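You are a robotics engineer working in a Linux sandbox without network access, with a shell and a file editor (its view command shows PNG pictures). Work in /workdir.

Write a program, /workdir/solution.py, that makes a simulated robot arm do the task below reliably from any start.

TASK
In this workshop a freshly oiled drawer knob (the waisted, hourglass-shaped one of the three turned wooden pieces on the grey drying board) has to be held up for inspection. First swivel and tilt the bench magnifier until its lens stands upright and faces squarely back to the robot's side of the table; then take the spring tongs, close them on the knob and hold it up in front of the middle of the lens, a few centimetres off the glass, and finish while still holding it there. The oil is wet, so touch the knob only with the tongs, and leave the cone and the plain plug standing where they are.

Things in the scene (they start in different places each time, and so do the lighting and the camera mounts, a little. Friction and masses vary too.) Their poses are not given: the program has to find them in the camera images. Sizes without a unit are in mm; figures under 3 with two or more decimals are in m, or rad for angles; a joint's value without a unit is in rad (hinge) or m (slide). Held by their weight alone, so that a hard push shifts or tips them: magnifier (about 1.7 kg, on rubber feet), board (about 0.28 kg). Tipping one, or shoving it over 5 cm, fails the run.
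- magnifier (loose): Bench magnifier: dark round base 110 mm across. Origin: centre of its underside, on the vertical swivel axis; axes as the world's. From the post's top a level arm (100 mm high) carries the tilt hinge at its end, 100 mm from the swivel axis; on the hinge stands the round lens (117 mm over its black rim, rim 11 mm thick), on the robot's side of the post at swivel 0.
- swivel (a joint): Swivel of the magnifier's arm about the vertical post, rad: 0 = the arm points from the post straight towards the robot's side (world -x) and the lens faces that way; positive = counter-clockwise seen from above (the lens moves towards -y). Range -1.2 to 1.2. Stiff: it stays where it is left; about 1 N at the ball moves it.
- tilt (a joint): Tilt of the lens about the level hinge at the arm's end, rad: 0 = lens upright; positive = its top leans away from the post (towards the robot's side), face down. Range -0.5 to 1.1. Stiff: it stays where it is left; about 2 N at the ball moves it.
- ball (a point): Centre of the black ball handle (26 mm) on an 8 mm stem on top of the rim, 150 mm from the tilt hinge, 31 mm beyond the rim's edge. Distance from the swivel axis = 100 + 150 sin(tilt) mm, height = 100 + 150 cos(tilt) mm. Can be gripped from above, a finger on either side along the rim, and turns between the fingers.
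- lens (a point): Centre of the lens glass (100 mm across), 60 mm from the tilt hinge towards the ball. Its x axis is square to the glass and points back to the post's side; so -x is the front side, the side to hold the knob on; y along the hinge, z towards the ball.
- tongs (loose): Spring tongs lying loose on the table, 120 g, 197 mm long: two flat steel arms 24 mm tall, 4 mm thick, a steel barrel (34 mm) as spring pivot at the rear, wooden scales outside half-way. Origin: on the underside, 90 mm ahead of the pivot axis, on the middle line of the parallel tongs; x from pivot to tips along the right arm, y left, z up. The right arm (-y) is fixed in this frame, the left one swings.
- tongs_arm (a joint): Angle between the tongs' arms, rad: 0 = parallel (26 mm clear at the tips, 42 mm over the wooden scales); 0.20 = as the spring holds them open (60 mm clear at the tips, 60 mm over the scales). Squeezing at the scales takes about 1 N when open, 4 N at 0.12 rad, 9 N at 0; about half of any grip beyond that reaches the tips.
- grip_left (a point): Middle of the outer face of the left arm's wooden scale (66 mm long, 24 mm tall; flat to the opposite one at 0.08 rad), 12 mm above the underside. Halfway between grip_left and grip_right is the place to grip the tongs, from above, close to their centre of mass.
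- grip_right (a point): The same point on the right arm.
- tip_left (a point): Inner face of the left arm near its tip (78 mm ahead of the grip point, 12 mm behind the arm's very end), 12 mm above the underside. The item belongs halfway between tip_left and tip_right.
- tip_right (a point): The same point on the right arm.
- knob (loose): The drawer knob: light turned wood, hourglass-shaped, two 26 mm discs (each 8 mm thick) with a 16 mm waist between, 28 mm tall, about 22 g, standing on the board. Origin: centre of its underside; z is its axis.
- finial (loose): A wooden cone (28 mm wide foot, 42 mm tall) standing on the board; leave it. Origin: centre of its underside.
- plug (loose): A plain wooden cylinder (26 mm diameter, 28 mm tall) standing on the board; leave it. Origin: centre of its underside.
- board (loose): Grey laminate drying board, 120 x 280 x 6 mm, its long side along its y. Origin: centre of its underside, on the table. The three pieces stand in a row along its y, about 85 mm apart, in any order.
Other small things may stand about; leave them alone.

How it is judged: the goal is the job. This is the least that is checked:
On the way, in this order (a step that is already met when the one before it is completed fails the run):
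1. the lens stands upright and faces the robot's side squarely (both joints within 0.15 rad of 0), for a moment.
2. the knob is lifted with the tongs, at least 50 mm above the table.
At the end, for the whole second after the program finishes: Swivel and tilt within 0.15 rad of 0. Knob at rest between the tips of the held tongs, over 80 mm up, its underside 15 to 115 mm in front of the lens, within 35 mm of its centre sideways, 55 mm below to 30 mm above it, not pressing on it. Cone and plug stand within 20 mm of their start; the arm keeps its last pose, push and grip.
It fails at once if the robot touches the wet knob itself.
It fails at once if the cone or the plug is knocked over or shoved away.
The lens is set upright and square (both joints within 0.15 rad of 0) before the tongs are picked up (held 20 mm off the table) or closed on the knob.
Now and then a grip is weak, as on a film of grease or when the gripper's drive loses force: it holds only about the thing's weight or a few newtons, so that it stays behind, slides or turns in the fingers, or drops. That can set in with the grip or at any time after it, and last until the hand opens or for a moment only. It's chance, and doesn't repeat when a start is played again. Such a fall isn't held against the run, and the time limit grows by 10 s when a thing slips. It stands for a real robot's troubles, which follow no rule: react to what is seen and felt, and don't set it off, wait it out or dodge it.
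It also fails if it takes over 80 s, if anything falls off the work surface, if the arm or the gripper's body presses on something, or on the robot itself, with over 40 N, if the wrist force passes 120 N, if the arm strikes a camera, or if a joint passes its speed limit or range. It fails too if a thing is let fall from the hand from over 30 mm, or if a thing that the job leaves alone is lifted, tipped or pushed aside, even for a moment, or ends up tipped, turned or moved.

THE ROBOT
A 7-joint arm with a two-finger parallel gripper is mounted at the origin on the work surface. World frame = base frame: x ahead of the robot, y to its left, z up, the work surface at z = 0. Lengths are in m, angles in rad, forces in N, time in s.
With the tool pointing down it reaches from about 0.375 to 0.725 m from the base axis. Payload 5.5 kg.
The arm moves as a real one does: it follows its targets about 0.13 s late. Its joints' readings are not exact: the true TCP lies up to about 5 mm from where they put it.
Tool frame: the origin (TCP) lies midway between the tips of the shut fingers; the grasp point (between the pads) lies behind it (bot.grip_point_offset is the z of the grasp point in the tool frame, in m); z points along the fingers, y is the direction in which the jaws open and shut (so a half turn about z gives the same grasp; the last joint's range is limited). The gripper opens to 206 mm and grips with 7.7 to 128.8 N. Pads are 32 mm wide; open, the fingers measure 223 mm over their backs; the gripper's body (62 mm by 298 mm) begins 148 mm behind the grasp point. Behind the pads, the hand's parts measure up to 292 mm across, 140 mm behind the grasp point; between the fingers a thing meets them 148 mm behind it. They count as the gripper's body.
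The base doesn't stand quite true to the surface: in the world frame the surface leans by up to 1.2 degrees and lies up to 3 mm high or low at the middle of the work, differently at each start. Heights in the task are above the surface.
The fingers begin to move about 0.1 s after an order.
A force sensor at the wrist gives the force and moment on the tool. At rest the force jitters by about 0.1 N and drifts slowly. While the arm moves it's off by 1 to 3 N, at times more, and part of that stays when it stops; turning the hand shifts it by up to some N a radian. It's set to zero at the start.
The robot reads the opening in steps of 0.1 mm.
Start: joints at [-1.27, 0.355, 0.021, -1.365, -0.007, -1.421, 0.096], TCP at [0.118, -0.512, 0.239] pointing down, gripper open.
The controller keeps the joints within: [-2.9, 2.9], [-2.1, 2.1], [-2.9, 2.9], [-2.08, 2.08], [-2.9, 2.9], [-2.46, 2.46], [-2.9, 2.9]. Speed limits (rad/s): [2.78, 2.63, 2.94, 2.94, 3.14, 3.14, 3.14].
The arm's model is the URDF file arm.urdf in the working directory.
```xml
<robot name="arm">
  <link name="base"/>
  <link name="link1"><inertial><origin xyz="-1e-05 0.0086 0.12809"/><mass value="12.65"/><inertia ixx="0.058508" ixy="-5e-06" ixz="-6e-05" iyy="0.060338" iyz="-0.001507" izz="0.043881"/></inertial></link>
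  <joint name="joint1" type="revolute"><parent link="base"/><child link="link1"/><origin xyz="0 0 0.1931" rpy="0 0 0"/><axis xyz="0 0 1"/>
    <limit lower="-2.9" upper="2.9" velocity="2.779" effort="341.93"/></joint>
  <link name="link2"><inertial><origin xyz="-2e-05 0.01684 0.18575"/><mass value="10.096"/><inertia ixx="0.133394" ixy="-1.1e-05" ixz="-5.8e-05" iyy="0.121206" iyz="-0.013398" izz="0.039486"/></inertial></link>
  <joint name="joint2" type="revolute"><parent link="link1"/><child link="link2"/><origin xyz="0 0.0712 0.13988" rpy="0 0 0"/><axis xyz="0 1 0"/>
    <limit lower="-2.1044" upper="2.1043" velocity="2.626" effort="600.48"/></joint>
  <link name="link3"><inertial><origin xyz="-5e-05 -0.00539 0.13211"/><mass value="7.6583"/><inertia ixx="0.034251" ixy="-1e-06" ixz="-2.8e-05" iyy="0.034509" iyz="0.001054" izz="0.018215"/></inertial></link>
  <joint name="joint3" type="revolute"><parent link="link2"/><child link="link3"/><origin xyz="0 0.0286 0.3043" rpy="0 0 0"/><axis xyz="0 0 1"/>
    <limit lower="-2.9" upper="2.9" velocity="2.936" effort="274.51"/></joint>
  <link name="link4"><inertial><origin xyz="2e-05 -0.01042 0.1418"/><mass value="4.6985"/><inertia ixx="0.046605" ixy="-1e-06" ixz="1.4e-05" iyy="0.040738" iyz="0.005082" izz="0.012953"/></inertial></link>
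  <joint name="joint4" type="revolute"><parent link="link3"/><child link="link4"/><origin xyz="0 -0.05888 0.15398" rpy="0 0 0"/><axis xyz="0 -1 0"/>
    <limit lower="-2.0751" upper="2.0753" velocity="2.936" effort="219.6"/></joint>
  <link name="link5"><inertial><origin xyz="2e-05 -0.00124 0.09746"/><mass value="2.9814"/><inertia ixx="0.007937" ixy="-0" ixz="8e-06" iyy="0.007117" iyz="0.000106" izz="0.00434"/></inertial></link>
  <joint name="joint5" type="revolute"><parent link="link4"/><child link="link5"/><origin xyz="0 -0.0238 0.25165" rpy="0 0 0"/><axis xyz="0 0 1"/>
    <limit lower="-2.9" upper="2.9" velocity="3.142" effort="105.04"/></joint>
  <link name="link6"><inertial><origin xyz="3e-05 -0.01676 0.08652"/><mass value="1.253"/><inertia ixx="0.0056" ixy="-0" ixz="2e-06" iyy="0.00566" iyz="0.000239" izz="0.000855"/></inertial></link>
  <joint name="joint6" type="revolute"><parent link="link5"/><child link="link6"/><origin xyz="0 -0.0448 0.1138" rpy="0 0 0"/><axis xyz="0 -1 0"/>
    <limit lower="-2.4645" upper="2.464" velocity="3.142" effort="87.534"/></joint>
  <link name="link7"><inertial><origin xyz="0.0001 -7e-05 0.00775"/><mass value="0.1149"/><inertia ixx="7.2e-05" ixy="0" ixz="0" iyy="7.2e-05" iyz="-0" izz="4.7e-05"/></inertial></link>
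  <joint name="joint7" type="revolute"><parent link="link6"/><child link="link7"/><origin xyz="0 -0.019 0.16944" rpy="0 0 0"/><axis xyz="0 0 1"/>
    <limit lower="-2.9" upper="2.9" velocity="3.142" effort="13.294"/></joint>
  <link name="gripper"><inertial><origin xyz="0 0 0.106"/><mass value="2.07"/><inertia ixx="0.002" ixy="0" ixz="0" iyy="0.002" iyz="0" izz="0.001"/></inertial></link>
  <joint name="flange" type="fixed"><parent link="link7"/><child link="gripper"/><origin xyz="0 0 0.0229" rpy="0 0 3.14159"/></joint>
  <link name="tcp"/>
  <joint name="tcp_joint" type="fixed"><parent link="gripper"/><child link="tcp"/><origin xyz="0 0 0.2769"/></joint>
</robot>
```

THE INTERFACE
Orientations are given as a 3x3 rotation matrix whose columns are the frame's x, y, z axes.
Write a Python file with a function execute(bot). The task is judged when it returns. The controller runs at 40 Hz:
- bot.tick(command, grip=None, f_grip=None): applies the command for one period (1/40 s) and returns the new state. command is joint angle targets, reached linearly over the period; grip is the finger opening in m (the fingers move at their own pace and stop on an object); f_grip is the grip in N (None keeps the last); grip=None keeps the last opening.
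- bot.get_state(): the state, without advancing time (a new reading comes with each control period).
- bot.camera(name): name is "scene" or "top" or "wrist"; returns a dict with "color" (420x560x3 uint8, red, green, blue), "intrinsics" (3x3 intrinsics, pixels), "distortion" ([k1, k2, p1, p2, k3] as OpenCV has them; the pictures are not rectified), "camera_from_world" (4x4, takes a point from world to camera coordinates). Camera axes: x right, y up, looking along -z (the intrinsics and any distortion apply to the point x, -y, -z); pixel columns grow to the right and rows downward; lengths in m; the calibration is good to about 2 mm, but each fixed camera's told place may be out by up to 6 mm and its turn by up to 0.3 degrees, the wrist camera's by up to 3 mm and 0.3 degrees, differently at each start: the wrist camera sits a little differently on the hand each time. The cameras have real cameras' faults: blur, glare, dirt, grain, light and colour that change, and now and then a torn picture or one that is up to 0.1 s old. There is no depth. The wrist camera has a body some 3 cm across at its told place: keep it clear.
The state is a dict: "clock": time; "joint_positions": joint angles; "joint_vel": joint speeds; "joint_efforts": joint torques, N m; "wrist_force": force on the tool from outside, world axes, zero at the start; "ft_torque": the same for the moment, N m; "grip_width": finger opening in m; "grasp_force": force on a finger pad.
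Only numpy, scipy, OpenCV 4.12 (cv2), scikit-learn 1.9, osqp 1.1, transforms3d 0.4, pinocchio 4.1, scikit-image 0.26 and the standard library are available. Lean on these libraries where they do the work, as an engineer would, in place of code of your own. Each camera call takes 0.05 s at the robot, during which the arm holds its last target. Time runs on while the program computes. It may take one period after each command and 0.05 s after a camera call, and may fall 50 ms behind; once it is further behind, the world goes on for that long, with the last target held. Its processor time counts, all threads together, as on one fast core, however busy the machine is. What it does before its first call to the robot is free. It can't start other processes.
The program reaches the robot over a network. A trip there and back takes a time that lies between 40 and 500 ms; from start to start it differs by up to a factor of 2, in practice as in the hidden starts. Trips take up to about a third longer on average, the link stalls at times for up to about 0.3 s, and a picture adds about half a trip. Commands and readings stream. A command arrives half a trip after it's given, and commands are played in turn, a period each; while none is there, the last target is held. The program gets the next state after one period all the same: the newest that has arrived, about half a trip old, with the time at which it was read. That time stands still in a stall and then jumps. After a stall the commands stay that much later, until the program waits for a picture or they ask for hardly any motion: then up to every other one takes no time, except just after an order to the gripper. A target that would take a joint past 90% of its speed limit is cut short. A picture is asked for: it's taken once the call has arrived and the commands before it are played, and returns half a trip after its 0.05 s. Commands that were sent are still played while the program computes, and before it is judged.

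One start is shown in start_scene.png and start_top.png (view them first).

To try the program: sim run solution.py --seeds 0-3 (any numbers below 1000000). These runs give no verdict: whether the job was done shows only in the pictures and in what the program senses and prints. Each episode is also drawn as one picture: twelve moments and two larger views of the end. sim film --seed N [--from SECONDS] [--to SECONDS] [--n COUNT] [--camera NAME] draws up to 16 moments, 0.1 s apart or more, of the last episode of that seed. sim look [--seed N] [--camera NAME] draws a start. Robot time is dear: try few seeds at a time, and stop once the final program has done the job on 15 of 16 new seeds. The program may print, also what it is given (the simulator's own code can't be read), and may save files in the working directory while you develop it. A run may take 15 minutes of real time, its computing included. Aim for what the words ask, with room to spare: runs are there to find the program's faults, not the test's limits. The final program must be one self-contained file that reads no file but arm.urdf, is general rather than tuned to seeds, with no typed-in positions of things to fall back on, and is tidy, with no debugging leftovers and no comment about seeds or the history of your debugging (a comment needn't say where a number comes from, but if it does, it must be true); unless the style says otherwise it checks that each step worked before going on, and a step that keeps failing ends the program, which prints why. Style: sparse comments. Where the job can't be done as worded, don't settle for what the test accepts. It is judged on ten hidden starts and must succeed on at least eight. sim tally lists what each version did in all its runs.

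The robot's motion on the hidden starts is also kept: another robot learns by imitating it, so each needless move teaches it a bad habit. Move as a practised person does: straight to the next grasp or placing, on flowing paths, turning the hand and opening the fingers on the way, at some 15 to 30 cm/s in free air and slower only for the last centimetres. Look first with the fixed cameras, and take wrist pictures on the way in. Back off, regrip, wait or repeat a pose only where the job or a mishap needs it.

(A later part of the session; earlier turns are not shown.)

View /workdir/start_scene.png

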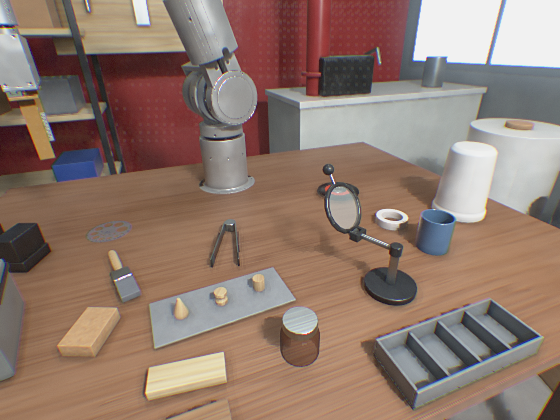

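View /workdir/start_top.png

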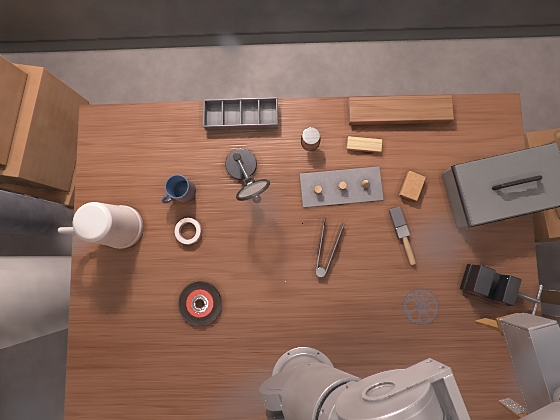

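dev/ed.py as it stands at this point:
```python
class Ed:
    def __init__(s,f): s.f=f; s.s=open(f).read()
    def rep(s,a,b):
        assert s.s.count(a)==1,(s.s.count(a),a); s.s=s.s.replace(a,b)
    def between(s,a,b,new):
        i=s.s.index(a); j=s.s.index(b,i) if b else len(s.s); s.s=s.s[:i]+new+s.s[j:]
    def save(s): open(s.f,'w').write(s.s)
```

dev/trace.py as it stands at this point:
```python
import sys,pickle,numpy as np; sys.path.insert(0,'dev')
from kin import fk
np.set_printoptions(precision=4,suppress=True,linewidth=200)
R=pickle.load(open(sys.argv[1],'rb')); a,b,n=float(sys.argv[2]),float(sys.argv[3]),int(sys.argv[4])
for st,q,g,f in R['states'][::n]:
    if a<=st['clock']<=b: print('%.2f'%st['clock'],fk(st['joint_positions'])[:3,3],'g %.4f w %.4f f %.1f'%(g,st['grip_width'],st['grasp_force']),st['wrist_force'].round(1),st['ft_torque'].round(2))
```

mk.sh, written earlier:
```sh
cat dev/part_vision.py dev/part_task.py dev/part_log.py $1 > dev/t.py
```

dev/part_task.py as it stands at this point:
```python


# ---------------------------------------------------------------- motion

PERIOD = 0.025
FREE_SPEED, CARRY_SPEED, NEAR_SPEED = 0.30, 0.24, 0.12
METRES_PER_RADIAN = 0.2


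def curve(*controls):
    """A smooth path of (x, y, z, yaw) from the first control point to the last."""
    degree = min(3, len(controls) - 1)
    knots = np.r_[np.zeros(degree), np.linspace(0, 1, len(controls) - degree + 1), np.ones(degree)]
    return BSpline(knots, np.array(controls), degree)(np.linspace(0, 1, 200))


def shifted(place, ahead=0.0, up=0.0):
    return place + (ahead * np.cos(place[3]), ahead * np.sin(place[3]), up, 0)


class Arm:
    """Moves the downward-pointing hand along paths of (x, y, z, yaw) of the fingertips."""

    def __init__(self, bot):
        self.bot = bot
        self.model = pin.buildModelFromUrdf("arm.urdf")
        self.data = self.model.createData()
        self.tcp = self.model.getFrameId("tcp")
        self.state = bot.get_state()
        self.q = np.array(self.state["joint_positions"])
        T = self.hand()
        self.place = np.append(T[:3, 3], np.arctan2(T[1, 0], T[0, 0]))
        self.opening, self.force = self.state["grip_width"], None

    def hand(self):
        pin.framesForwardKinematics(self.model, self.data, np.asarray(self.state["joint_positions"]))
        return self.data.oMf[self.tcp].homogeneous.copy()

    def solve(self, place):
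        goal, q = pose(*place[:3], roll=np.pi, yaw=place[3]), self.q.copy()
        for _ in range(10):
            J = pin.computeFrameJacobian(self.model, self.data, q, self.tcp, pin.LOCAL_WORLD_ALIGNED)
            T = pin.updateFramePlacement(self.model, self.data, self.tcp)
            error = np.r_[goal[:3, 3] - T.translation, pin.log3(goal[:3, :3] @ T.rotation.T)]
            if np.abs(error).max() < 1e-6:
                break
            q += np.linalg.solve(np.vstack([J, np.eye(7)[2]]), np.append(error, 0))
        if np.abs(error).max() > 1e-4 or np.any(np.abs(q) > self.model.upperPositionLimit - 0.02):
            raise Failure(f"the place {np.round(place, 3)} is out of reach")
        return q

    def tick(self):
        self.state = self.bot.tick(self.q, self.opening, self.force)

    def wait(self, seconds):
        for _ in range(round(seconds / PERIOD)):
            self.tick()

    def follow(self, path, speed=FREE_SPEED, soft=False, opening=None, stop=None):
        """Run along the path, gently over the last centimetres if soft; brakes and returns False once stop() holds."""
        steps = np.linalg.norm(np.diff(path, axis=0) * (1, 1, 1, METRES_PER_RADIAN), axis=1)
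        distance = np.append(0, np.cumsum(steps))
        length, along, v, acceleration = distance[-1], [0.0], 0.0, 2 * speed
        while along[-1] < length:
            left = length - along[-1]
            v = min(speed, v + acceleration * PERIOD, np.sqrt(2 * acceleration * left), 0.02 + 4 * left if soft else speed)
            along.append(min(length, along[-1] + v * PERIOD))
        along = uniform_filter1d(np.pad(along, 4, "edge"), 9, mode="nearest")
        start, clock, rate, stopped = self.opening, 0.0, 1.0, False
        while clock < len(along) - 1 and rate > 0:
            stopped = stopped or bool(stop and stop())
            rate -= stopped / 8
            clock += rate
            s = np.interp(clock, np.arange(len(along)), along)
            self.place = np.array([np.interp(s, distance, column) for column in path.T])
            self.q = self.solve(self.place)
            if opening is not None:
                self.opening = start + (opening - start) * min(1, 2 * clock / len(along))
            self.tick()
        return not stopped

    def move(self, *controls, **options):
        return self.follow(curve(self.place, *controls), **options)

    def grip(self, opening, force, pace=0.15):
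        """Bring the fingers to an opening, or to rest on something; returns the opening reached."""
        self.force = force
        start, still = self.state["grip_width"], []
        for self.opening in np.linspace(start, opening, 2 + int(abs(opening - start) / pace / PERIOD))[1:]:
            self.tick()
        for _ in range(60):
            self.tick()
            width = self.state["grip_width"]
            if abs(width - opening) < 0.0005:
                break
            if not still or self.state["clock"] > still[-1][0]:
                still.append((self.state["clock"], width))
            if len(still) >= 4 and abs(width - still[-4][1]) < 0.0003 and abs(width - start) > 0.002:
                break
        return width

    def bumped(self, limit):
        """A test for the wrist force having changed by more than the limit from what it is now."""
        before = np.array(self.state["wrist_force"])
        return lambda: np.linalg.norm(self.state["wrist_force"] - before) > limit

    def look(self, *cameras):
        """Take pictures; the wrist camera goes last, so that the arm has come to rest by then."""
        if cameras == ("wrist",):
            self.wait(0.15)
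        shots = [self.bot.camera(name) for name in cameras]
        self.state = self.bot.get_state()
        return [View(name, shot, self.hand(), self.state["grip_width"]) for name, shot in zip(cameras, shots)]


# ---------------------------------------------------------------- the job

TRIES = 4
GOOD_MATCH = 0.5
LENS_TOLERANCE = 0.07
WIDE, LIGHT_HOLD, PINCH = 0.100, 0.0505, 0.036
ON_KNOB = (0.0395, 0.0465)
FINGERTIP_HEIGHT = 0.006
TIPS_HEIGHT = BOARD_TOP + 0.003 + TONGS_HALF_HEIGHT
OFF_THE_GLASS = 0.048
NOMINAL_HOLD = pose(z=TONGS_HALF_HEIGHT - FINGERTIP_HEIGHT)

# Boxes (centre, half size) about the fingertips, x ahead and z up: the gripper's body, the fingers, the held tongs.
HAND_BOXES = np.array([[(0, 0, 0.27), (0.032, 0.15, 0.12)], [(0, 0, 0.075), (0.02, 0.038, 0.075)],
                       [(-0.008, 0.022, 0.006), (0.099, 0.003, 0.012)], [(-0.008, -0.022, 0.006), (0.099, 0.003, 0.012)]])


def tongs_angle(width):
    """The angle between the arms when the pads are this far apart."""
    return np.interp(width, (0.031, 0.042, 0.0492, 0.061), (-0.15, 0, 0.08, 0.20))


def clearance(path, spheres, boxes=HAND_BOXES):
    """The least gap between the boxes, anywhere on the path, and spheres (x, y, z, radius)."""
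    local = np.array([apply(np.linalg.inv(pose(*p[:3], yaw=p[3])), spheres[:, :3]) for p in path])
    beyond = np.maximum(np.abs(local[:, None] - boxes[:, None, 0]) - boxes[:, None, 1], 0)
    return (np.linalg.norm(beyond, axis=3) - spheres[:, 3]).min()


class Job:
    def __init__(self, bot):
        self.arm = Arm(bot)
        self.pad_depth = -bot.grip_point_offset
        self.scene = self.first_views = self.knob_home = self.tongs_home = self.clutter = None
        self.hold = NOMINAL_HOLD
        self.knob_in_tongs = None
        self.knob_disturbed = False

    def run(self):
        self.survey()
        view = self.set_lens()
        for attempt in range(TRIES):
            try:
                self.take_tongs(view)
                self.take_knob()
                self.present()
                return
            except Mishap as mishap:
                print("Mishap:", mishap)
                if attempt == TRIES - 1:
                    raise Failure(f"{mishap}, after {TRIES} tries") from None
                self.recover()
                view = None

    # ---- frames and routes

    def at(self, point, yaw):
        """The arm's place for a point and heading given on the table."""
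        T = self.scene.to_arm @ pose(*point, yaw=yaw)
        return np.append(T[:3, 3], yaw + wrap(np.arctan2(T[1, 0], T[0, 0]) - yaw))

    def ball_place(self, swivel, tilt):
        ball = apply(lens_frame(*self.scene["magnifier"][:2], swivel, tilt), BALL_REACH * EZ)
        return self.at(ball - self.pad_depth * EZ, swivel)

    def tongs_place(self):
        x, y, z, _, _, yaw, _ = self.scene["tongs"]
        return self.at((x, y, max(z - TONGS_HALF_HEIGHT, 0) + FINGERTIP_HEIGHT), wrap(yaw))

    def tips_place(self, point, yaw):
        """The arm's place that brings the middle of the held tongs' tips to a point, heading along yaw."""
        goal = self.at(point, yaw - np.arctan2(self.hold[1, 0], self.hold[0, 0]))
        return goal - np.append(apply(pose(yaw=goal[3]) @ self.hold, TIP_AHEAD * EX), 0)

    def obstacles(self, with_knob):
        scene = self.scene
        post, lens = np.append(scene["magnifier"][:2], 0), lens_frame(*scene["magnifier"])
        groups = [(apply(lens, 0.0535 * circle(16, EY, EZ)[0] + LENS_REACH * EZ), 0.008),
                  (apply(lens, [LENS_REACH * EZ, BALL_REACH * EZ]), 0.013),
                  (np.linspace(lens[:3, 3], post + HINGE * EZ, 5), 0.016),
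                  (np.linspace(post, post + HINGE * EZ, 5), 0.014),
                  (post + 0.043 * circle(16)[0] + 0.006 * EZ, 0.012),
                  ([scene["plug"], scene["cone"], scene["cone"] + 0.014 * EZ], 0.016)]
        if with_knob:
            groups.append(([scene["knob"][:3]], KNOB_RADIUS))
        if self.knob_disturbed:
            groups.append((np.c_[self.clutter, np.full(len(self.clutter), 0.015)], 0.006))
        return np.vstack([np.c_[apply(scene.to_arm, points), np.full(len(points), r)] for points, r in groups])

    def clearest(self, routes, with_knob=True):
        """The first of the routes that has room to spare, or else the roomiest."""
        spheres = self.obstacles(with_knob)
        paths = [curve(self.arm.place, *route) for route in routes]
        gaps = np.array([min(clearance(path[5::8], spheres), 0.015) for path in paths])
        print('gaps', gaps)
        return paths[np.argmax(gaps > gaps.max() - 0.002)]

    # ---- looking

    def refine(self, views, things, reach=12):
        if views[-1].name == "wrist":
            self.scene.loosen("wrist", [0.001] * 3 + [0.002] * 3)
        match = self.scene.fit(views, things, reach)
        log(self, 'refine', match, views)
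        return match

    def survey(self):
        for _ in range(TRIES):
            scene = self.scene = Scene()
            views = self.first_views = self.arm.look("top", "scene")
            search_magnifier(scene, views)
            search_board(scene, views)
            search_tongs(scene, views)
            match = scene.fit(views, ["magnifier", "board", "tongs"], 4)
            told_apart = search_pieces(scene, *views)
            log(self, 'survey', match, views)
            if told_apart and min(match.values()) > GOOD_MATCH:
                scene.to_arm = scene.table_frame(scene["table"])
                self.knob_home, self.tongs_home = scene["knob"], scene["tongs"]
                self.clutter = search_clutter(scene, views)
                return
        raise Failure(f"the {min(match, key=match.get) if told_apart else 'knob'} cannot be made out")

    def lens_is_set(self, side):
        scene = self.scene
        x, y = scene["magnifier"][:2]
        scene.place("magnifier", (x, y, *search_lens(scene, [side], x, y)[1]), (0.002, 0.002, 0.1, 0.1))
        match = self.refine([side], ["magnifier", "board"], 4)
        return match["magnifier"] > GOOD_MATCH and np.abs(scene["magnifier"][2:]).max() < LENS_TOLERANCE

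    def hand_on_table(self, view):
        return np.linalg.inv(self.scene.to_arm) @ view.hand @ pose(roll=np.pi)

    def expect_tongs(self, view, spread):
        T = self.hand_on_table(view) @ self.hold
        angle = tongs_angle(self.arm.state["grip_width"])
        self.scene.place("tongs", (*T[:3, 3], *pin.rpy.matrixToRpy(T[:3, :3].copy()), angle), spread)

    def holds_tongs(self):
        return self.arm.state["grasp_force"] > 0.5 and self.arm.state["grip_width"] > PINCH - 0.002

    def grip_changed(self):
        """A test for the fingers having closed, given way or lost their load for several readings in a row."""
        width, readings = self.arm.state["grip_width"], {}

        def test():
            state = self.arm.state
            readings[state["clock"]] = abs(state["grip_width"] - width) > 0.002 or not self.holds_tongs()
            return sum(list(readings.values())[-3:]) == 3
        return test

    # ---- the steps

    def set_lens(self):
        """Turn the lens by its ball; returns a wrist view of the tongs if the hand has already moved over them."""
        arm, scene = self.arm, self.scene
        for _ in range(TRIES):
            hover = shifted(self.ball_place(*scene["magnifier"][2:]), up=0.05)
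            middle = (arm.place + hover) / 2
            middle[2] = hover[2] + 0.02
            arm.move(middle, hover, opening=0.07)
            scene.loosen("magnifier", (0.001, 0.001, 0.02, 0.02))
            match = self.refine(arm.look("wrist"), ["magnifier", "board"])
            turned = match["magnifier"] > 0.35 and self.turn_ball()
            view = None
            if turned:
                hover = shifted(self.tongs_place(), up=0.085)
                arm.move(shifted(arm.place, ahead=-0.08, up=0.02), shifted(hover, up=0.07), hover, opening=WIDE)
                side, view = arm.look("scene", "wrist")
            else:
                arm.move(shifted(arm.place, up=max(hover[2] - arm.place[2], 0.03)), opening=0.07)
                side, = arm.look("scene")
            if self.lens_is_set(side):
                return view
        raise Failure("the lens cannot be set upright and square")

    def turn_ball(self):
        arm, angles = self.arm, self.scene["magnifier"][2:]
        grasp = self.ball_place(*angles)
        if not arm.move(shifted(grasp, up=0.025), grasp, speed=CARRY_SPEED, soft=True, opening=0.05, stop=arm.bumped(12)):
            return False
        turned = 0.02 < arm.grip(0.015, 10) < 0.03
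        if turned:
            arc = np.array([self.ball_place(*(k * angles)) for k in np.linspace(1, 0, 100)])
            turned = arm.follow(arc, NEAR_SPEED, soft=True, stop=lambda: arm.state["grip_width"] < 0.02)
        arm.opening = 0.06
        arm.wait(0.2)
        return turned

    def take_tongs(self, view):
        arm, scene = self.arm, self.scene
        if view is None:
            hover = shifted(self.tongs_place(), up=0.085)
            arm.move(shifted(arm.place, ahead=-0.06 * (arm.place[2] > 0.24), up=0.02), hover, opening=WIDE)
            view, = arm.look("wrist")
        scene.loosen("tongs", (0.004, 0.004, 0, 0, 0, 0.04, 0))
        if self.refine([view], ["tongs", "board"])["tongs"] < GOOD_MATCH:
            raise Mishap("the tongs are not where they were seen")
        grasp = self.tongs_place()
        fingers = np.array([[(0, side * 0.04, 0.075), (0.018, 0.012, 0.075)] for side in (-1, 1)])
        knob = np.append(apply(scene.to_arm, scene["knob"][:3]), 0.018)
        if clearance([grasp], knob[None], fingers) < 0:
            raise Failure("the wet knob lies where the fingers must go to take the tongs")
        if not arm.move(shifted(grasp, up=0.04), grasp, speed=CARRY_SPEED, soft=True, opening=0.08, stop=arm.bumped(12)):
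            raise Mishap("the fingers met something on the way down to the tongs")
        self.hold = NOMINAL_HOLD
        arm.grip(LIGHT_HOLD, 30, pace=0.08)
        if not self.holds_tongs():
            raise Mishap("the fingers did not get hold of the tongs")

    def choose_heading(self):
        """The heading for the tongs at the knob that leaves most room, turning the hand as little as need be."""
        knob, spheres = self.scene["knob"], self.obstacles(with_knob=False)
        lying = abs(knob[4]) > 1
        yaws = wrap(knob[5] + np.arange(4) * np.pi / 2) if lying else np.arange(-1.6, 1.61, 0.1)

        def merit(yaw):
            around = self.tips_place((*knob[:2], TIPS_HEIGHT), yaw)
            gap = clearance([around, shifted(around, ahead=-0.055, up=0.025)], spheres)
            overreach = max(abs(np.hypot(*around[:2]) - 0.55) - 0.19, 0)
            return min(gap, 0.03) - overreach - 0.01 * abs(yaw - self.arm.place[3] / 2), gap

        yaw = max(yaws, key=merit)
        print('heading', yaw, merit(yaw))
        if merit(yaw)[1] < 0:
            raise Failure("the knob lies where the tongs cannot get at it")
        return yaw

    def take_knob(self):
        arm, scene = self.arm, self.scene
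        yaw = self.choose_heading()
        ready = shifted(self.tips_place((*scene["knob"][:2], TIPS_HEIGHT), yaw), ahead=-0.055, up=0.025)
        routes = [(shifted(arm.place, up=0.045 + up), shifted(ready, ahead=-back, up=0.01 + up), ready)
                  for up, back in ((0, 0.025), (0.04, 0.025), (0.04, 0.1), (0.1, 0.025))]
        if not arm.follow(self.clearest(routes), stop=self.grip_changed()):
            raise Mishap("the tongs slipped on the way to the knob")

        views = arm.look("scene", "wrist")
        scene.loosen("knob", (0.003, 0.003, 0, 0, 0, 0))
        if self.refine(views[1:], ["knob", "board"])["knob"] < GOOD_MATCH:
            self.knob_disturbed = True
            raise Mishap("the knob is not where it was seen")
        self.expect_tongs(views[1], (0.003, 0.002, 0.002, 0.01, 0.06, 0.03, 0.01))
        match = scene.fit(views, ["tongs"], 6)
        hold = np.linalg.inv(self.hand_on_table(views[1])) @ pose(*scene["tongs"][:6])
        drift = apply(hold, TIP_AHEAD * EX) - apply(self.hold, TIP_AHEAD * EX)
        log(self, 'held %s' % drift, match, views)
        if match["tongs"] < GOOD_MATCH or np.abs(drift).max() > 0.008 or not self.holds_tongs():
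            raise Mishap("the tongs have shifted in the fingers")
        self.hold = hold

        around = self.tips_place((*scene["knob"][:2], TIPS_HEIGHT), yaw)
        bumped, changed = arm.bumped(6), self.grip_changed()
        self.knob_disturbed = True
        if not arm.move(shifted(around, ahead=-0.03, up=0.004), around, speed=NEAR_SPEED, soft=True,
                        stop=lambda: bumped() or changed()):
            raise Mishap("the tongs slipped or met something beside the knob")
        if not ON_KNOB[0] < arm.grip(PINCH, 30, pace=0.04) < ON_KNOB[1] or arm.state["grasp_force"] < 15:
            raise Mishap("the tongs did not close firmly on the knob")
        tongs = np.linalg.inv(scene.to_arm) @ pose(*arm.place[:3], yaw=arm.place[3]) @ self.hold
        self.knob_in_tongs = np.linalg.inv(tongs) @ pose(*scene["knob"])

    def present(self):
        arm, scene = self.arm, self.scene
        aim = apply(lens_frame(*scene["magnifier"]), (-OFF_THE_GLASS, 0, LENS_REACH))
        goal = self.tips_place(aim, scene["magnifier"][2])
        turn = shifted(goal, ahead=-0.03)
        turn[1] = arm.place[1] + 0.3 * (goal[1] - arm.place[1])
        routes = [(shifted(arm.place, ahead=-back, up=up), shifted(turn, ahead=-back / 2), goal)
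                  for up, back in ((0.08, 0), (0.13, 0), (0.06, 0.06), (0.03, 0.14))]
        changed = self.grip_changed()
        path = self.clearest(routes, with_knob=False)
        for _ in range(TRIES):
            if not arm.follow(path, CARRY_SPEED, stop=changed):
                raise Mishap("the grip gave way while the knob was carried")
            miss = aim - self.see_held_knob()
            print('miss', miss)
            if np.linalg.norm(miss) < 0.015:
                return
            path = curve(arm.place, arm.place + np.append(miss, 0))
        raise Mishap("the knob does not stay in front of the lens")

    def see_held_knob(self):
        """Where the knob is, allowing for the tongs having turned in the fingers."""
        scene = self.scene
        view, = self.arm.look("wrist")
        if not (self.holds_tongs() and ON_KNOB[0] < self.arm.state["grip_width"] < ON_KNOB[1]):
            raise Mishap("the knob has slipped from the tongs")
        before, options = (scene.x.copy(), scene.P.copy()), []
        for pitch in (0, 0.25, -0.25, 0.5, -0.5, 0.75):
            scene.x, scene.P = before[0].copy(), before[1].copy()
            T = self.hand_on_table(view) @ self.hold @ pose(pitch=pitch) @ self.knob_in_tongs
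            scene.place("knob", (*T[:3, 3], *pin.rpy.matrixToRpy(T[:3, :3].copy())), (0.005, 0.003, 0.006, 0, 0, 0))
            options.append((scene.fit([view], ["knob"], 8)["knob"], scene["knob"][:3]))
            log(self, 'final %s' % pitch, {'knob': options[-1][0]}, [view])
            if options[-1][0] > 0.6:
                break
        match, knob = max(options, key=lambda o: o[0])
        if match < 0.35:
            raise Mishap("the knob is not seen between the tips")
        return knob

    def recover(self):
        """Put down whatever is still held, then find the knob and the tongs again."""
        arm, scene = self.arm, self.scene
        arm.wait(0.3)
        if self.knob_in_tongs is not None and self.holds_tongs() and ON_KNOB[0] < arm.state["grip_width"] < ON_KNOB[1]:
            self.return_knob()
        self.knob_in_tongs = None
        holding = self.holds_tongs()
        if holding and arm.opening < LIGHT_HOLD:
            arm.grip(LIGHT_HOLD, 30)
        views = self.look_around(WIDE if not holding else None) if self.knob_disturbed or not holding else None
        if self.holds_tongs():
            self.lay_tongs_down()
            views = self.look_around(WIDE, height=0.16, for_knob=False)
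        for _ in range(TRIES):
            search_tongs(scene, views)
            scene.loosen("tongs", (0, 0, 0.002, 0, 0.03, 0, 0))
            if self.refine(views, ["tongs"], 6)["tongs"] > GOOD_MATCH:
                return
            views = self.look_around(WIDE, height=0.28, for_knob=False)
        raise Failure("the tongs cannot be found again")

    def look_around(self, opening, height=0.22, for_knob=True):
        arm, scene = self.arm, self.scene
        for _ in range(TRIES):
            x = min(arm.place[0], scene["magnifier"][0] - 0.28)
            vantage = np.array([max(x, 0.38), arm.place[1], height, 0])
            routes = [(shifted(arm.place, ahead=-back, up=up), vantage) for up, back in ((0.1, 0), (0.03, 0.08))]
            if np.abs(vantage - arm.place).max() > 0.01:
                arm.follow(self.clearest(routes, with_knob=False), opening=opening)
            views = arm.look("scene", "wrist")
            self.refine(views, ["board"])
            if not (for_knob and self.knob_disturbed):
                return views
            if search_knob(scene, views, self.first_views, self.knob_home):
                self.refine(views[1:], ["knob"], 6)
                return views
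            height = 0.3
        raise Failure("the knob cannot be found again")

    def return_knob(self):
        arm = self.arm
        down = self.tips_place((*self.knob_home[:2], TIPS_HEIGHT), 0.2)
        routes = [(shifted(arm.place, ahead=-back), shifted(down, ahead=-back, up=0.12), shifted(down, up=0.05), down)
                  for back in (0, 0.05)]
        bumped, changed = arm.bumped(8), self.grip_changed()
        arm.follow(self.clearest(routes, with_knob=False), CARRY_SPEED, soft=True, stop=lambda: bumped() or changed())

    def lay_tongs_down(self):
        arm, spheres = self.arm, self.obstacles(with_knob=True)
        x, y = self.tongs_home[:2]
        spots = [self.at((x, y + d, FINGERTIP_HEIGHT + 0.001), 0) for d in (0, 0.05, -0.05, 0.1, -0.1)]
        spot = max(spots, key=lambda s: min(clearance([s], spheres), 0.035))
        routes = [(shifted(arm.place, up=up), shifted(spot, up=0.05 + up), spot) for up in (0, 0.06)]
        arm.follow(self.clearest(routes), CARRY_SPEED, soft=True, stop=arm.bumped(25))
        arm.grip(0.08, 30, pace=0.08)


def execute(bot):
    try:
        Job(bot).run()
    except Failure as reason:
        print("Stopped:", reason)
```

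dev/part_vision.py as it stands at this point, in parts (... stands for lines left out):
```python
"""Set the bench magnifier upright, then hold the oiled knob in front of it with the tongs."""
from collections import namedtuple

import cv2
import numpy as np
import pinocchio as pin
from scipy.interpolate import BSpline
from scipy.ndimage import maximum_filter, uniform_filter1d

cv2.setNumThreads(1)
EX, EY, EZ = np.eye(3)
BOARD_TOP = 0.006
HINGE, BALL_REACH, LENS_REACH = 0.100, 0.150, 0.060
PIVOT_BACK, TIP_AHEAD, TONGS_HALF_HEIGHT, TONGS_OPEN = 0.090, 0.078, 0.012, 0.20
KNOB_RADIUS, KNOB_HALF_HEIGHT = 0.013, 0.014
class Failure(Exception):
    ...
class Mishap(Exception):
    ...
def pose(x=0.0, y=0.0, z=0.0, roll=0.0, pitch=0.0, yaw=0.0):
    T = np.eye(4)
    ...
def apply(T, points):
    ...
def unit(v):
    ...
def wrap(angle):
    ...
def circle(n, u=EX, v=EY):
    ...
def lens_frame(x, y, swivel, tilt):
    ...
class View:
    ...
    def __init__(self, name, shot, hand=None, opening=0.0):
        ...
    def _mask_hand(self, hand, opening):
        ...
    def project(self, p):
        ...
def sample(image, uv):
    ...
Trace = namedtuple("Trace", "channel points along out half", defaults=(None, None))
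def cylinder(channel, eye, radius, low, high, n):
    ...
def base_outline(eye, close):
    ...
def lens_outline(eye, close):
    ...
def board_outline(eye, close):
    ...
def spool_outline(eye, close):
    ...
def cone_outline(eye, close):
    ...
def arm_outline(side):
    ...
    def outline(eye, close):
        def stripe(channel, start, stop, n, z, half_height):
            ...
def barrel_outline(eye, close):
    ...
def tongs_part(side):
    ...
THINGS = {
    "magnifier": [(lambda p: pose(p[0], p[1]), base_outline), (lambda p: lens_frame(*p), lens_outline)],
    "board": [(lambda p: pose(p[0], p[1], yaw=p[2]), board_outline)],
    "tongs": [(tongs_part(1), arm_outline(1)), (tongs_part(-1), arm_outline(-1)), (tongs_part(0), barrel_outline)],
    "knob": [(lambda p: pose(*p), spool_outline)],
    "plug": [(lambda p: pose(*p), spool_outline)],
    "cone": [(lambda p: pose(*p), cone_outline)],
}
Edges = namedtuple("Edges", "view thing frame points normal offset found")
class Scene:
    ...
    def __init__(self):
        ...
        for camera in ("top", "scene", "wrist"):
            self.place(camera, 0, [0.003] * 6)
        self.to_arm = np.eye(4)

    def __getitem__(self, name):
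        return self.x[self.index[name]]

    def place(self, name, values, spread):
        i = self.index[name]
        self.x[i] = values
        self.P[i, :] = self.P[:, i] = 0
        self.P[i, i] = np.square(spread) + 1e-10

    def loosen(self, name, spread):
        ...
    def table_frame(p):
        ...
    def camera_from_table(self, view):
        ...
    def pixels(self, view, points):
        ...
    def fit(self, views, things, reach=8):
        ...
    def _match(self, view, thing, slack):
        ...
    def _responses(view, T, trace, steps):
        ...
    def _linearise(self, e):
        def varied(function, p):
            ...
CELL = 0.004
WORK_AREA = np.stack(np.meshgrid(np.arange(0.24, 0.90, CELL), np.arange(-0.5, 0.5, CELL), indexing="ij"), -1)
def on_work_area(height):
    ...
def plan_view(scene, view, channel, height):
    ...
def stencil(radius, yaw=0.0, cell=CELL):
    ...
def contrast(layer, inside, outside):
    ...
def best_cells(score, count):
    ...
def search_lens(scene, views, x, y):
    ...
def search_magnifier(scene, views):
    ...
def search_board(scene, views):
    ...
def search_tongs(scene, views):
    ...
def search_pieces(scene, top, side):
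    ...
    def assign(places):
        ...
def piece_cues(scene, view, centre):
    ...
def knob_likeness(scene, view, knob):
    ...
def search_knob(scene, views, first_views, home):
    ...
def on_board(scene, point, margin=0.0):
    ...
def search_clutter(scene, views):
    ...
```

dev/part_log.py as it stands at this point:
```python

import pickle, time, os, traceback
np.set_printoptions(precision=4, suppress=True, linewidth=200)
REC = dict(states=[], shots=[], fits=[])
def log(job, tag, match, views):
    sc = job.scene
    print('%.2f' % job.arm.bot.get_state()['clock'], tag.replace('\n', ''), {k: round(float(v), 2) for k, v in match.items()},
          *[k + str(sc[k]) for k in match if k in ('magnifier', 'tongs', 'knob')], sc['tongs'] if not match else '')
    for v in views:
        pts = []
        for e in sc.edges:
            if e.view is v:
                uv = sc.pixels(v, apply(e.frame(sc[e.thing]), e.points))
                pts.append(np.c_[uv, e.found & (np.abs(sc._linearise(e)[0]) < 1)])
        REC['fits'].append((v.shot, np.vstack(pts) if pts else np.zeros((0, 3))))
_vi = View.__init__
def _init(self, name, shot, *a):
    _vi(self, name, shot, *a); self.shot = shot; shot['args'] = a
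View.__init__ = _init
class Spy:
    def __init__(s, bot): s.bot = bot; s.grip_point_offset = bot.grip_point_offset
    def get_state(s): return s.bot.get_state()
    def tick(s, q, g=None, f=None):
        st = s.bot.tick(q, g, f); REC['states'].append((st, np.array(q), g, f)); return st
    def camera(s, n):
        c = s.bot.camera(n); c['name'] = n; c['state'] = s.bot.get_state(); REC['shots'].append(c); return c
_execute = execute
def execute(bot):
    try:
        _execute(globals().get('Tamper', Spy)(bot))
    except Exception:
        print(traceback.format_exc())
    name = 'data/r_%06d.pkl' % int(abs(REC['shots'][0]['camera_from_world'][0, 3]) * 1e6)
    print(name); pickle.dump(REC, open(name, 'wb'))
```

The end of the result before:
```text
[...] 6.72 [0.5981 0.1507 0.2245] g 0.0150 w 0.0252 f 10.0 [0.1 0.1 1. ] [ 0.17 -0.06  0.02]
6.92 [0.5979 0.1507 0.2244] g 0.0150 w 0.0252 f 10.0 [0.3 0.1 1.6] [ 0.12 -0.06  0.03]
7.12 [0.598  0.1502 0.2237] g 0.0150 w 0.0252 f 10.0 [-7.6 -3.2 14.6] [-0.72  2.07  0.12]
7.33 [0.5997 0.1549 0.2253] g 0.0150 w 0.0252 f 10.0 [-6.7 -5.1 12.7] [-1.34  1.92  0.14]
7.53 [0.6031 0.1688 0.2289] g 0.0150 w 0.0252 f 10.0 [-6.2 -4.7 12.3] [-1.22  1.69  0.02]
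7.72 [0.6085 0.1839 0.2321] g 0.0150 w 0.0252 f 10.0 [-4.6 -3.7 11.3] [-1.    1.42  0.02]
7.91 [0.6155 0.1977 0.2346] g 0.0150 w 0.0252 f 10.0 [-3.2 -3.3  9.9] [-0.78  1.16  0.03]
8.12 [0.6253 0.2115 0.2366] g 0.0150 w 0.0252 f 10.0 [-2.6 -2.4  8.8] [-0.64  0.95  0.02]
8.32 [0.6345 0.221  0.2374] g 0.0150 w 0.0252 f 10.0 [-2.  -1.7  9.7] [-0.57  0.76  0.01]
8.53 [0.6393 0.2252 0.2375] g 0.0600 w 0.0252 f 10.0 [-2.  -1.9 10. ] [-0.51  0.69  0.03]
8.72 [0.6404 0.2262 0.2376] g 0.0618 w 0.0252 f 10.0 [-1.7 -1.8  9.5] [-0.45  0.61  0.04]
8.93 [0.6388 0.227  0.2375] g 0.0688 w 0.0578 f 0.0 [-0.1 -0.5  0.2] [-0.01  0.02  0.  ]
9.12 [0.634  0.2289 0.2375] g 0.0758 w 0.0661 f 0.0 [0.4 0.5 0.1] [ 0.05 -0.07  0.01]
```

```bash
cd /workdir; python3 - <<'E'
import sys; sys.path.insert(0,'dev')
from ed import Ed
e=Ed('dev/part_task.py')
e.rep('''soft=False, opening=None, stop=None):
        """Run along the path, gently over the last centimetres if soft; brakes and returns False once stop() holds."""''','''soft=False, opening=None, stop=None, press=None):
        """Run along the path; brakes and returns False once stop() holds.

        soft slows the last centimetres; press is a downward force to keep up by yielding in height.
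        """''')
e.rep('''start, clock, rate, stopped = self.opening, 0.0, 1.0, False''','''start, clock, rate, stopped, give = self.opening, 0.0, 1.0, False, 0.0''')
e.rep('''            self.place = np.array([np.interp(s, distance, column) for column in path.T])
''','''            if press is not None:
                give += YIELD_RATE * PERIOD * np.clip(self.state["wrist_force"][2] - press, -10, 6)
            self.place = shifted(np.array([np.interp(s, distance, column) for column in path.T]), up=give)
''')
e.rep('METRES_PER_RADIAN = 0.2\n','METRES_PER_RADIAN = 0.2\nYIELD_RATE = 0.00025  # m/s per N\n')
e.rep('''            if abs(width - opening) < 0.0005:
''','''            if abs(width - opening) < 0.0005 or abs(self.state["grasp_force"] - force) < 0.05 * force and opening < start:
''')
e.rep('scene.loosen("magnifier", (0.001, 0.001, 0.02, 0.02))','scene.loosen("magnifier", (0.0005, 0.0005, 0.005, 0.005))')
e.rep('''        turned = 0.02 < arm.grip(0.015, 10) < 0.03
''','''        unloaded = arm.state["wrist_force"][2]
        turned = 0.02 < arm.grip(0.015, 9) < 0.03
''')
e.rep('''            turned = arm.follow(arc, NEAR_SPEED, soft=True, stop=lambda: arm.state["grip_width"] < 0.02)
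''','''            # A light downward press keeps the base on its feet; a pull would let it walk and turn unseen.
            turned = arm.follow(arc, NEAR_SPEED, soft=True, press=unloaded + 5, stop=lambda: arm.state["grip_width"] < 0.02)
''')
e.between('    def hand_on_table','    def holds_tongs','''    def see_hold(self, views):
        """Measure how the tongs sit in the hand; returns how far their tips have shifted since last known."""
        scene = self.scene
        hand = np.linalg.inv(scene.to_arm) @ views[-1].hand @ pose(roll=np.pi)
        angle = tongs_angle(self.arm.state["grip_width"])
        options = []
        for pitch in (0, 0.25, -0.25, 0.5, -0.5):
            trial, T = deepcopy(scene), hand @ self.hold @ pose(pitch=pitch)
            trial.place("tongs", (*T[:3, 3], *pin.rpy.matrixToRpy(T[:3, :3].copy()), angle),
                        (0.003, 0.002, 0.002, 0.01, 0.08, 0.03, 0.01))
            match = trial.fit(views, ["tongs"], 5)["tongs"]
            hold = np.linalg.inv(trial.to_arm @ np.linalg.inv(scene.to_arm) @ views[-1].hand @ pose(roll=np.pi)) @ trial.to_arm @ pose(*trial["tongs"][:6]) if 0 else np.linalg.inv(views[-1].hand @ pose(roll=np.pi)) @ trial.to_arm @ pose(*trial["tongs"][:6])
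            drift = apply(hold, TIP_AHEAD * EX) - apply(self.hold, TIP_AHEAD * EX)
            log(self, 'held %s %s' % (pitch, drift), {'tongs': match}, views, trial)
            options.append((match - 0.08 * (pitch != 0), hold, np.linalg.norm(drift)))
            if options[0][0] > 0.72 and options[0][2] < 0.006:
                break
        match, self.hold, drift = max(options, key=lambda o: o[0])
        if match < GOOD_MATCH or not self.holds_tongs():
            raise Mishap("the tongs are not seen in the hand as they should be")
        return drift

''')
e.between('            hold = np.linalg.inv(trial.to_arm @ np','            drift =','            hold = np.linalg.inv(views[-1].hand @ pose(roll=np.pi)) @ trial.to_arm @ pose(*trial["tongs"][:6])\n')
e.between('        self.expect_tongs(views[1]','        around = self.tips_place((*scene["knob"][:2], TIPS_HEIGHT), yaw)\n        bumped','''        if self.see_hold(views) > 0.009:
            raise Mishap("the tongs have shifted in the fingers")

''')
e.between('        if not ON_KNOB[0] < arm.grip(PINCH','    def present','''        arm.grip(PINCH, 30, pace=0.04)
        if not self.holds_knob() or arm.state["grasp_force"] < 15:
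            raise Mishap("the tongs did not close firmly on the knob")

''')
e.between('        for _ in range(TRIES):\n            if not arm.follow(path, CARRY','    def recover','''        if not arm.follow(path, CARRY_SPEED, stop=changed):
            raise Mishap("the grip gave way while the knob was carried")
        for _ in range(2):
            drift = self.see_hold(arm.look("scene", "wrist"))
            if not self.holds_knob() or arm.state["grasp_force"] < 15:
                raise Mishap("the grip gave way in front of the lens")
            if drift < 0.009:
                return
            arm.move(self.tips_place(aim, scene["magnifier"][2]), speed=NEAR_SPEED)
        raise Mishap("the tongs keep sliding in the fingers")

''')
e.rep('''        if self.knob_in_tongs is not None and self.holds_tongs() and ON_KNOB[0] < arm.state["grip_width"] < ON_KNOB[1]:
            self.return_knob()
        self.knob_in_tongs = None
''','''        if self.holds_knob():
            self.return_knob()
''')
e.rep('        self.knob_in_tongs = None\n','')
e.rep('''    def grip_changed''','''    def holds_knob(self):
        """Only the knob between the tips can stop the pinching fingers at this width."""
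        return self.arm.opening == PINCH and self.holds_tongs() and 0.0395 < self.arm.state["grip_width"] < 0.0465

    def grip_changed''')
e.rep('ON_KNOB = (0.0395, 0.0465)\n','')
e.rep('NOMINAL_HOLD = pose(z=TONGS_HALF_HEIGHT - FINGERTIP_HEIGHT)','NOMINAL_HOLD = pose(z=TONGS_HALF_HEIGHT - FINGERTIP_HEIGHT)')
e.save()
e=Ed('dev/part_vision.py')
e.rep('from collections import namedtuple\n','from collections import namedtuple\nfrom copy import copy\n')
e.rep('''    def place(self''','''    def fork(self):
        other = copy(self)
        other.x, other.P = self.x.copy(), self.P.copy()
        return other

    def place(self''')
e.save()
e=Ed('dev/part_task.py'); e.rep('deepcopy(scene)','scene.fork()'); e.save()
e=Ed('dev/part_log.py'); e.rep('def log(job, tag, match, views):\n    sc = job.scene','def log(job, tag, match, views, sc=None):\n    sc = sc or job.scene'); e.save()
E
cat > dev/touch.py <<'E'
def _touch(arm, tag, lim=3):
    arm.wait(0.5); f0 = arm.state['wrist_force'][2]; p0 = arm.place.copy(); z0 = arm.hand()[2, 3]
    for i in range(200):
        arm.place = shifted(p0, up=-i * 0.0001); arm.q = arm.solve(arm.place); arm.tick()
        if arm.state['wrist_force'][2] - f0 > lim: break
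    print('TOUCH', tag, 'gap mm', round((p0[2] - arm.hand()[2, 3]) * 1e3, 1))
    arm.move(p0, speed=0.05)
_grip = Arm.grip
def grip(self, opening, force, pace=0.15):
    if opening == LIGHT_HOLD: _touch(self, 'fingertips')
    if opening == PINCH: _touch(self, 'tongs', 1.0)
    return _grip(self, opening, force, pace)
Arm.grip = grip
E
sh dev/mk.sh dev/touch.py; sim run dev/t.py --seeds 6-9 | cut -c1-220 | grep -v -e gaps -e heading -e drawn;  python3 dev/trace.py data/r_002605.pkl 5.8 8.8 6 | cut -c1-90
```

```text
seed 6: ran (27.09 s, 0.73 s of it while the program computed)
  peaks (forces smoothed over 0.04 s; joint_speed as a share of its limit): {'wrist_N': 36.38, 'joint_speed': 0.35}
  printed:
    cues [0.028  0.4125 0.4277] [0.009  0.     0.1801]
    0.77 survey {'magnifier': 0.86, 'board': 0.98, 'tongs': 0.75} magnifier[0.7211 0.1973 0.552  0.7877] tongs[ 0.4321 -0.0844  0.012   0.      0.      0.0182  0.2011] 
    4.78 refine {'magnifier': 0.72, 'board': 1.0} magnifier[0.7221 0.1976 0.5578 0.795 ] 
    11.22 refine {'magnifier': 0.92, 'board': 0.96} magnifier[0.7223 0.1978 0.0028 0.0345] 
    11.22 refine {'tongs': 0.95, 'board': 1.0} tongs[ 0.4318 -0.0828  0.012  -0.     -0.      0.0305  0.202 ] 
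    TOUCH fingertips gap mm 5.2
    17.73 refine {'knob': 0.96, 'board': 0.92} knob[ 0.6571 -0.2019  0.02   -0.      0.      0.    ] 
    17.73 held 0 [-0.0007 -0.0006 -0.0028] {'tongs': 0.87} tongs[ 0.5238 -0.2013  0.0453 -0.0048  0.013   0.001   0.1033] 
    TOUCH tongs gap mm 5.4
    25.62 held 0 [-0.0019  0.0001  0.0041] {'tongs': 0.68} tongs[ 0.4921  0.1959  0.1595 -0.0043 -0.0385  0.0062  0.    ] 
    25.68 held 0.25 [-0.0035 -0.0017 -0.0148] {'tongs': 0.48} tongs[ 0.4923  0.1958  0.1628 -0.0108  0.2505 -0.0229  0.0079] 
    25.68 held -0.25 [-0.0006  0.0005  0.0097] {'tongs': 0.57} tongs[ 0.4942  0.1956  0.1546 -0.0051 -0.171   0.0157 -0.0007] 
    25.68 held 0.5 [-0.0033 -0.0026 -0.0301] {'tongs': 0.54} tongs[ 0.4956  0.1952  0.1567 -0.0145  0.3725 -0.0265  0.0184] 
    25.73 held -0.5 [-0.0071  0.0022  0.0254] {'tongs': 0.32} tongs[ 0.4962  0.1951  0.1472 -0.0066 -0.4886  0.0528 -0.0012] 
    data/r_002605.pkl
seed 7: ran (26.21 s, 0.79 s of it while the program computed)
  peaks (forces smoothed over 0.04 s; joint_speed as a share of its limit): {'wrist_N': 29.64, 'joint_speed': 0.34}
  printed:
    cues [0.0105 0.4377 0.4665] [0.0179 0.     0.3423]
    0.85 survey {'magnifier': 0.9, 'board': 0.98, 'tongs': 0.89} magnifier[0.7245 0.2426 0.4904 0.5199] tongs[ 0.4449 -0.1636  0.012  -0.      0.      0.0078  0.2006] 
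    4.95 refine {'magnifier': 0.82, 'board': 0.97} magnifier[0.7248 0.2428 0.4954 0.5235] 
    11.32 refine {'magnifier': 0.94, 'board': 0.96} magnifier[0.7252 0.2429 0.0221 0.0174] 
    11.32 refine {'tongs': 0.95, 'board': 1.0} tongs[ 0.4435 -0.1632  0.012  -0.      0.      0.0116  0.2013] 
    TOUCH fingertips gap mm 3.2
    17.02 refine {'knob': 1.0, 'board': 0.92} knob[ 0.6719 -0.2457  0.02    0.      0.     -0.    ] 
    17.02 held 0 [-0.0005  0.0011  0.0022] {'tongs': 0.84} tongs[ 0.5383 -0.2464  0.0513 -0.0206  0.0082  0.005   0.0997] 
    TOUCH tongs gap mm 4.8
    24.79 held 0 [-0.0015  0.0009  0.0049] {'tongs': 0.74} tongs[ 0.495   0.2366  0.1616 -0.0181 -0.0405  0.0263 -0.0028] 
    data/r_016633.pkl
seed 8: ran (26.4 s, 0.63 s of it while the program computed)
  peaks (forces smoothed over 0.04 s; joint_speed as a share of its limit): {'wrist_N': 37.79, 'joint_speed': 0.33}
  printed:
    cues [0.0296 0.2732 0.3461] [0.0105 0.     0.1775]
    0.83 survey {'magnifier': 0.93, 'board': 0.96, 'tongs': 0.85} magnifier[0.7184 0.2476 0.7143 0.7446] tongs[ 0.4437 -0.1233  0.012  -0.      0.     -0.2296  0.2011] 
    4.93 refine {'magnifier': 0.77, 'board': 1.0} magnifier[0.7177 0.2482 0.7155 0.7519] 
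    12.01 refine {'magnifier': 0.94, 'board': 0.92} magnifier[0.7181 0.2481 0.0112 0.0258] 
    12.01 refine {'tongs': 0.95, 'board': 1.0} tongs[ 0.4417 -0.1216  0.012  -0.      0.     -0.2257  0.2013] 
    TOUCH fingertips gap mm 4.0
    17.80 refine {'knob': 0.96, 'board': 0.97} knob[ 0.6505 -0.128   0.02    0.      0.      0.    ] 
    17.80 held 0 [0.0009 0.0014 0.0013] {'tongs': 0.87} tongs[ 0.5187 -0.1149  0.0496  0.0017  0.0097 -0.0937  0.1004] 
    TOUCH tongs gap mm 4.2
    24.92 held 0 [-0.0015 -0.0001  0.0043] {'tongs': 0.69} tongs[ 0.4886  0.2446  0.1587  0.0026 -0.0534  0.0081 -0.003 ] 
    24.98 held 0.25 [-0.0014 -0.0011 -0.0094] {'tongs': 0.63} tongs[0.4885 0.2436 0.1519 0.0026 0.0256 0.0028 0.008 ] 
    24.98 held -0.25 [-0.0015  0.001   0.0184] {'tongs': 0.57} tongs[ 0.4888  0.245   0.1648  0.0008 -0.1531  0.0148 -0.0129] 
    24.98 held 0.5 [-0.0032 -0.0019 -0.0237] {'tongs': 0.41} tongs[ 0.4918  0.2451  0.1635 -0.0008  0.3795 -0.0208  0.0048] 
    24.98 held -0.5 [-0.0057  0.0004  0.0321] {'tongs': 0.45} tongs[ 0.4966  0.2447  0.1483  0.003  -0.5748  0.0158 -0.0032] 
    data/r_016363.pkl
seed 9: ran (25.33 s, 0.4 s of it while the program computed)
  peaks (forces smoothed over 0.04 s; joint_speed as a share of its limit): {'wrist_N': 28.18, 'joint_speed': 0.39}
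  printed:
    cues [0.0759 0.43   0.4092] [0.0077 0.1726 0.    ]
    0.66 survey {'magnifier': 0.94, 'board': 0.92, 'tongs': 0.97} magnifier[0.739  0.1946 0.7181 0.6749] tongs[0.4567 0.0097 0.012  0.     0.     0.2939 0.2009] 
    4.48 refine {'magnifier': 0.77, 'board': 0.91} magnifier[0.739  0.1946 0.7166 0.6817] 
    10.65 refine {'magnifier': 0.96, 'board': 0.88} magnifier[0.7397 0.1952 0.0329 0.0317] 
    10.65 refine {'tongs': 0.93, 'board': 1.0} tongs[0.4555 0.0072 0.012  0.     0.     0.2886 0.2017] 
    TOUCH fingertips gap mm 4.2
    16.65 refine {'knob': 1.0, 'board': 1.0} knob[ 0.6619 -0.184   0.02   -0.      0.      0.    ] 
    16.65 held 0 [-0.0007 -0.002  -0.0012] {'tongs': 0.81} tongs[ 0.531  -0.1973  0.0489  0.0095  0.0151  0.0818  0.099 ] 
    TOUCH tongs gap mm 5.3
    23.99 held 0 [-0.0006  0.0008  0.004 ] {'tongs': 0.83} tongs[ 0.5098  0.1863  0.1607  0.0116 -0.0157  0.0413 -0.0029] 
    data/r_029067.pkl
4 run
5.89 [0.5517 0.0865 0.197 ] g 0.0290 w 0.0500 f 0.0 [-0.3 -0.4 -0.2] [-0.01  0.01 -0.01]
6.04 [0.5518 0.0866 0.1963] g 0.0150 w 0.0446 f 0.0 [-0.5 -0.3 -0.1] [ 0.    0.02 -0.02]
6.19 [0.5519 0.0866 0.1963] g 0.0150 w 0.0253 f 12.7 [ 0.2 -1.7  0.1] [-0.18 -0.01 -0.01]
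6.34 [0.5519 0.0866 0.1962] g 0.0150 w 0.0252 f 9.0 [-1.   0.1  1.3] [ 0.05  0.15 -0.01]
6.49 [0.5516 0.0865 0.196 ] g 0.0150 w 0.0252 f 9.0 [-0.2  0.   1.3] [ 0.04 -0.08 -0.01]
6.63 [0.5516 0.0865 0.1958] g 0.0150 w 0.0252 f 9.0 [-1.5 -0.9  2.7] [-0.15  0.29  0.06]
6.79 [0.5515 0.0877 0.1965] g 0.0150 w 0.0252 f 9.0 [-2.1 -2.  -1.8] [-0.31  0.44  0.16]
6.94 [0.553  0.0966 0.2019] g 0.0150 w 0.0252 f 9.0 [-4.2 -2.5  1.9] [-0.73  1.12  0.11]
7.09 [0.5558 0.1085 0.2084] g 0.0150 w 0.0252 f 9.0 [-4.9 -3.2  2.4] [-0.91  1.17 -0.02]
7.24 [0.5598 0.1212 0.2147] g 0.0150 w 0.0252 f 9.0 [-5.2 -3.   2.7] [-0.83  1.29 -0.  ]
7.39 [0.5653 0.1338 0.2206] g 0.0150 w 0.0252 f 9.0 [-4.7 -2.3  3.9] [-0.78  1.23 -0.02]
7.53 [0.5716 0.1451 0.2255] g 0.0150 w 0.0252 f 9.0 [-4.8 -2.6  3.5] [-0.65  1.2  -0.02]
7.68 [0.5796 0.1562 0.23  ] g 0.0150 w 0.0252 f 9.0 [-3.8 -1.9  3.6] [-0.56  1.07 -0.01]
7.84 [0.5893 0.1672 0.234 ] g 0.0150 w 0.0252 f 9.0 [-3.9 -2.1  4.5] [-0.56  1.01 -0.02]
7.99 [0.5996 0.1767 0.2369] g 0.0150 w 0.0252 f 9.0 [-3.8 -1.9  4.4] [-0.51  0.95 -0.02]
8.14 [0.6106 0.1849 0.2388] g 0.0150 w 0.0252 f 9.0 [-3.4 -1.9  6. ] [-0.49  0.87 -0.02]
8.29 [0.6204 0.1908 0.2396] g 0.0150 w 0.0252 f 9.0 [-2.9 -1.6  7.3] [-0.45  0.76 -0.02]
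8.43 [0.6261 0.1937 0.2398] g 0.0150 w 0.0252 f 9.0 [-2.2 -1.2  8.4] [-0.42  0.68 -0.01]
8.58 [0.6287 0.195  0.2398] g 0.0600 w 0.0252 f 9.0 [-2.2 -1.2  7.9] [-0.38  0.63  0.01]
8.74 [0.6292 0.1952 0.2398] g 0.0640 w 0.0339 f 0.0 [-0.5 -0.  -0.1] [ 0.    0.02 -0.02]
```

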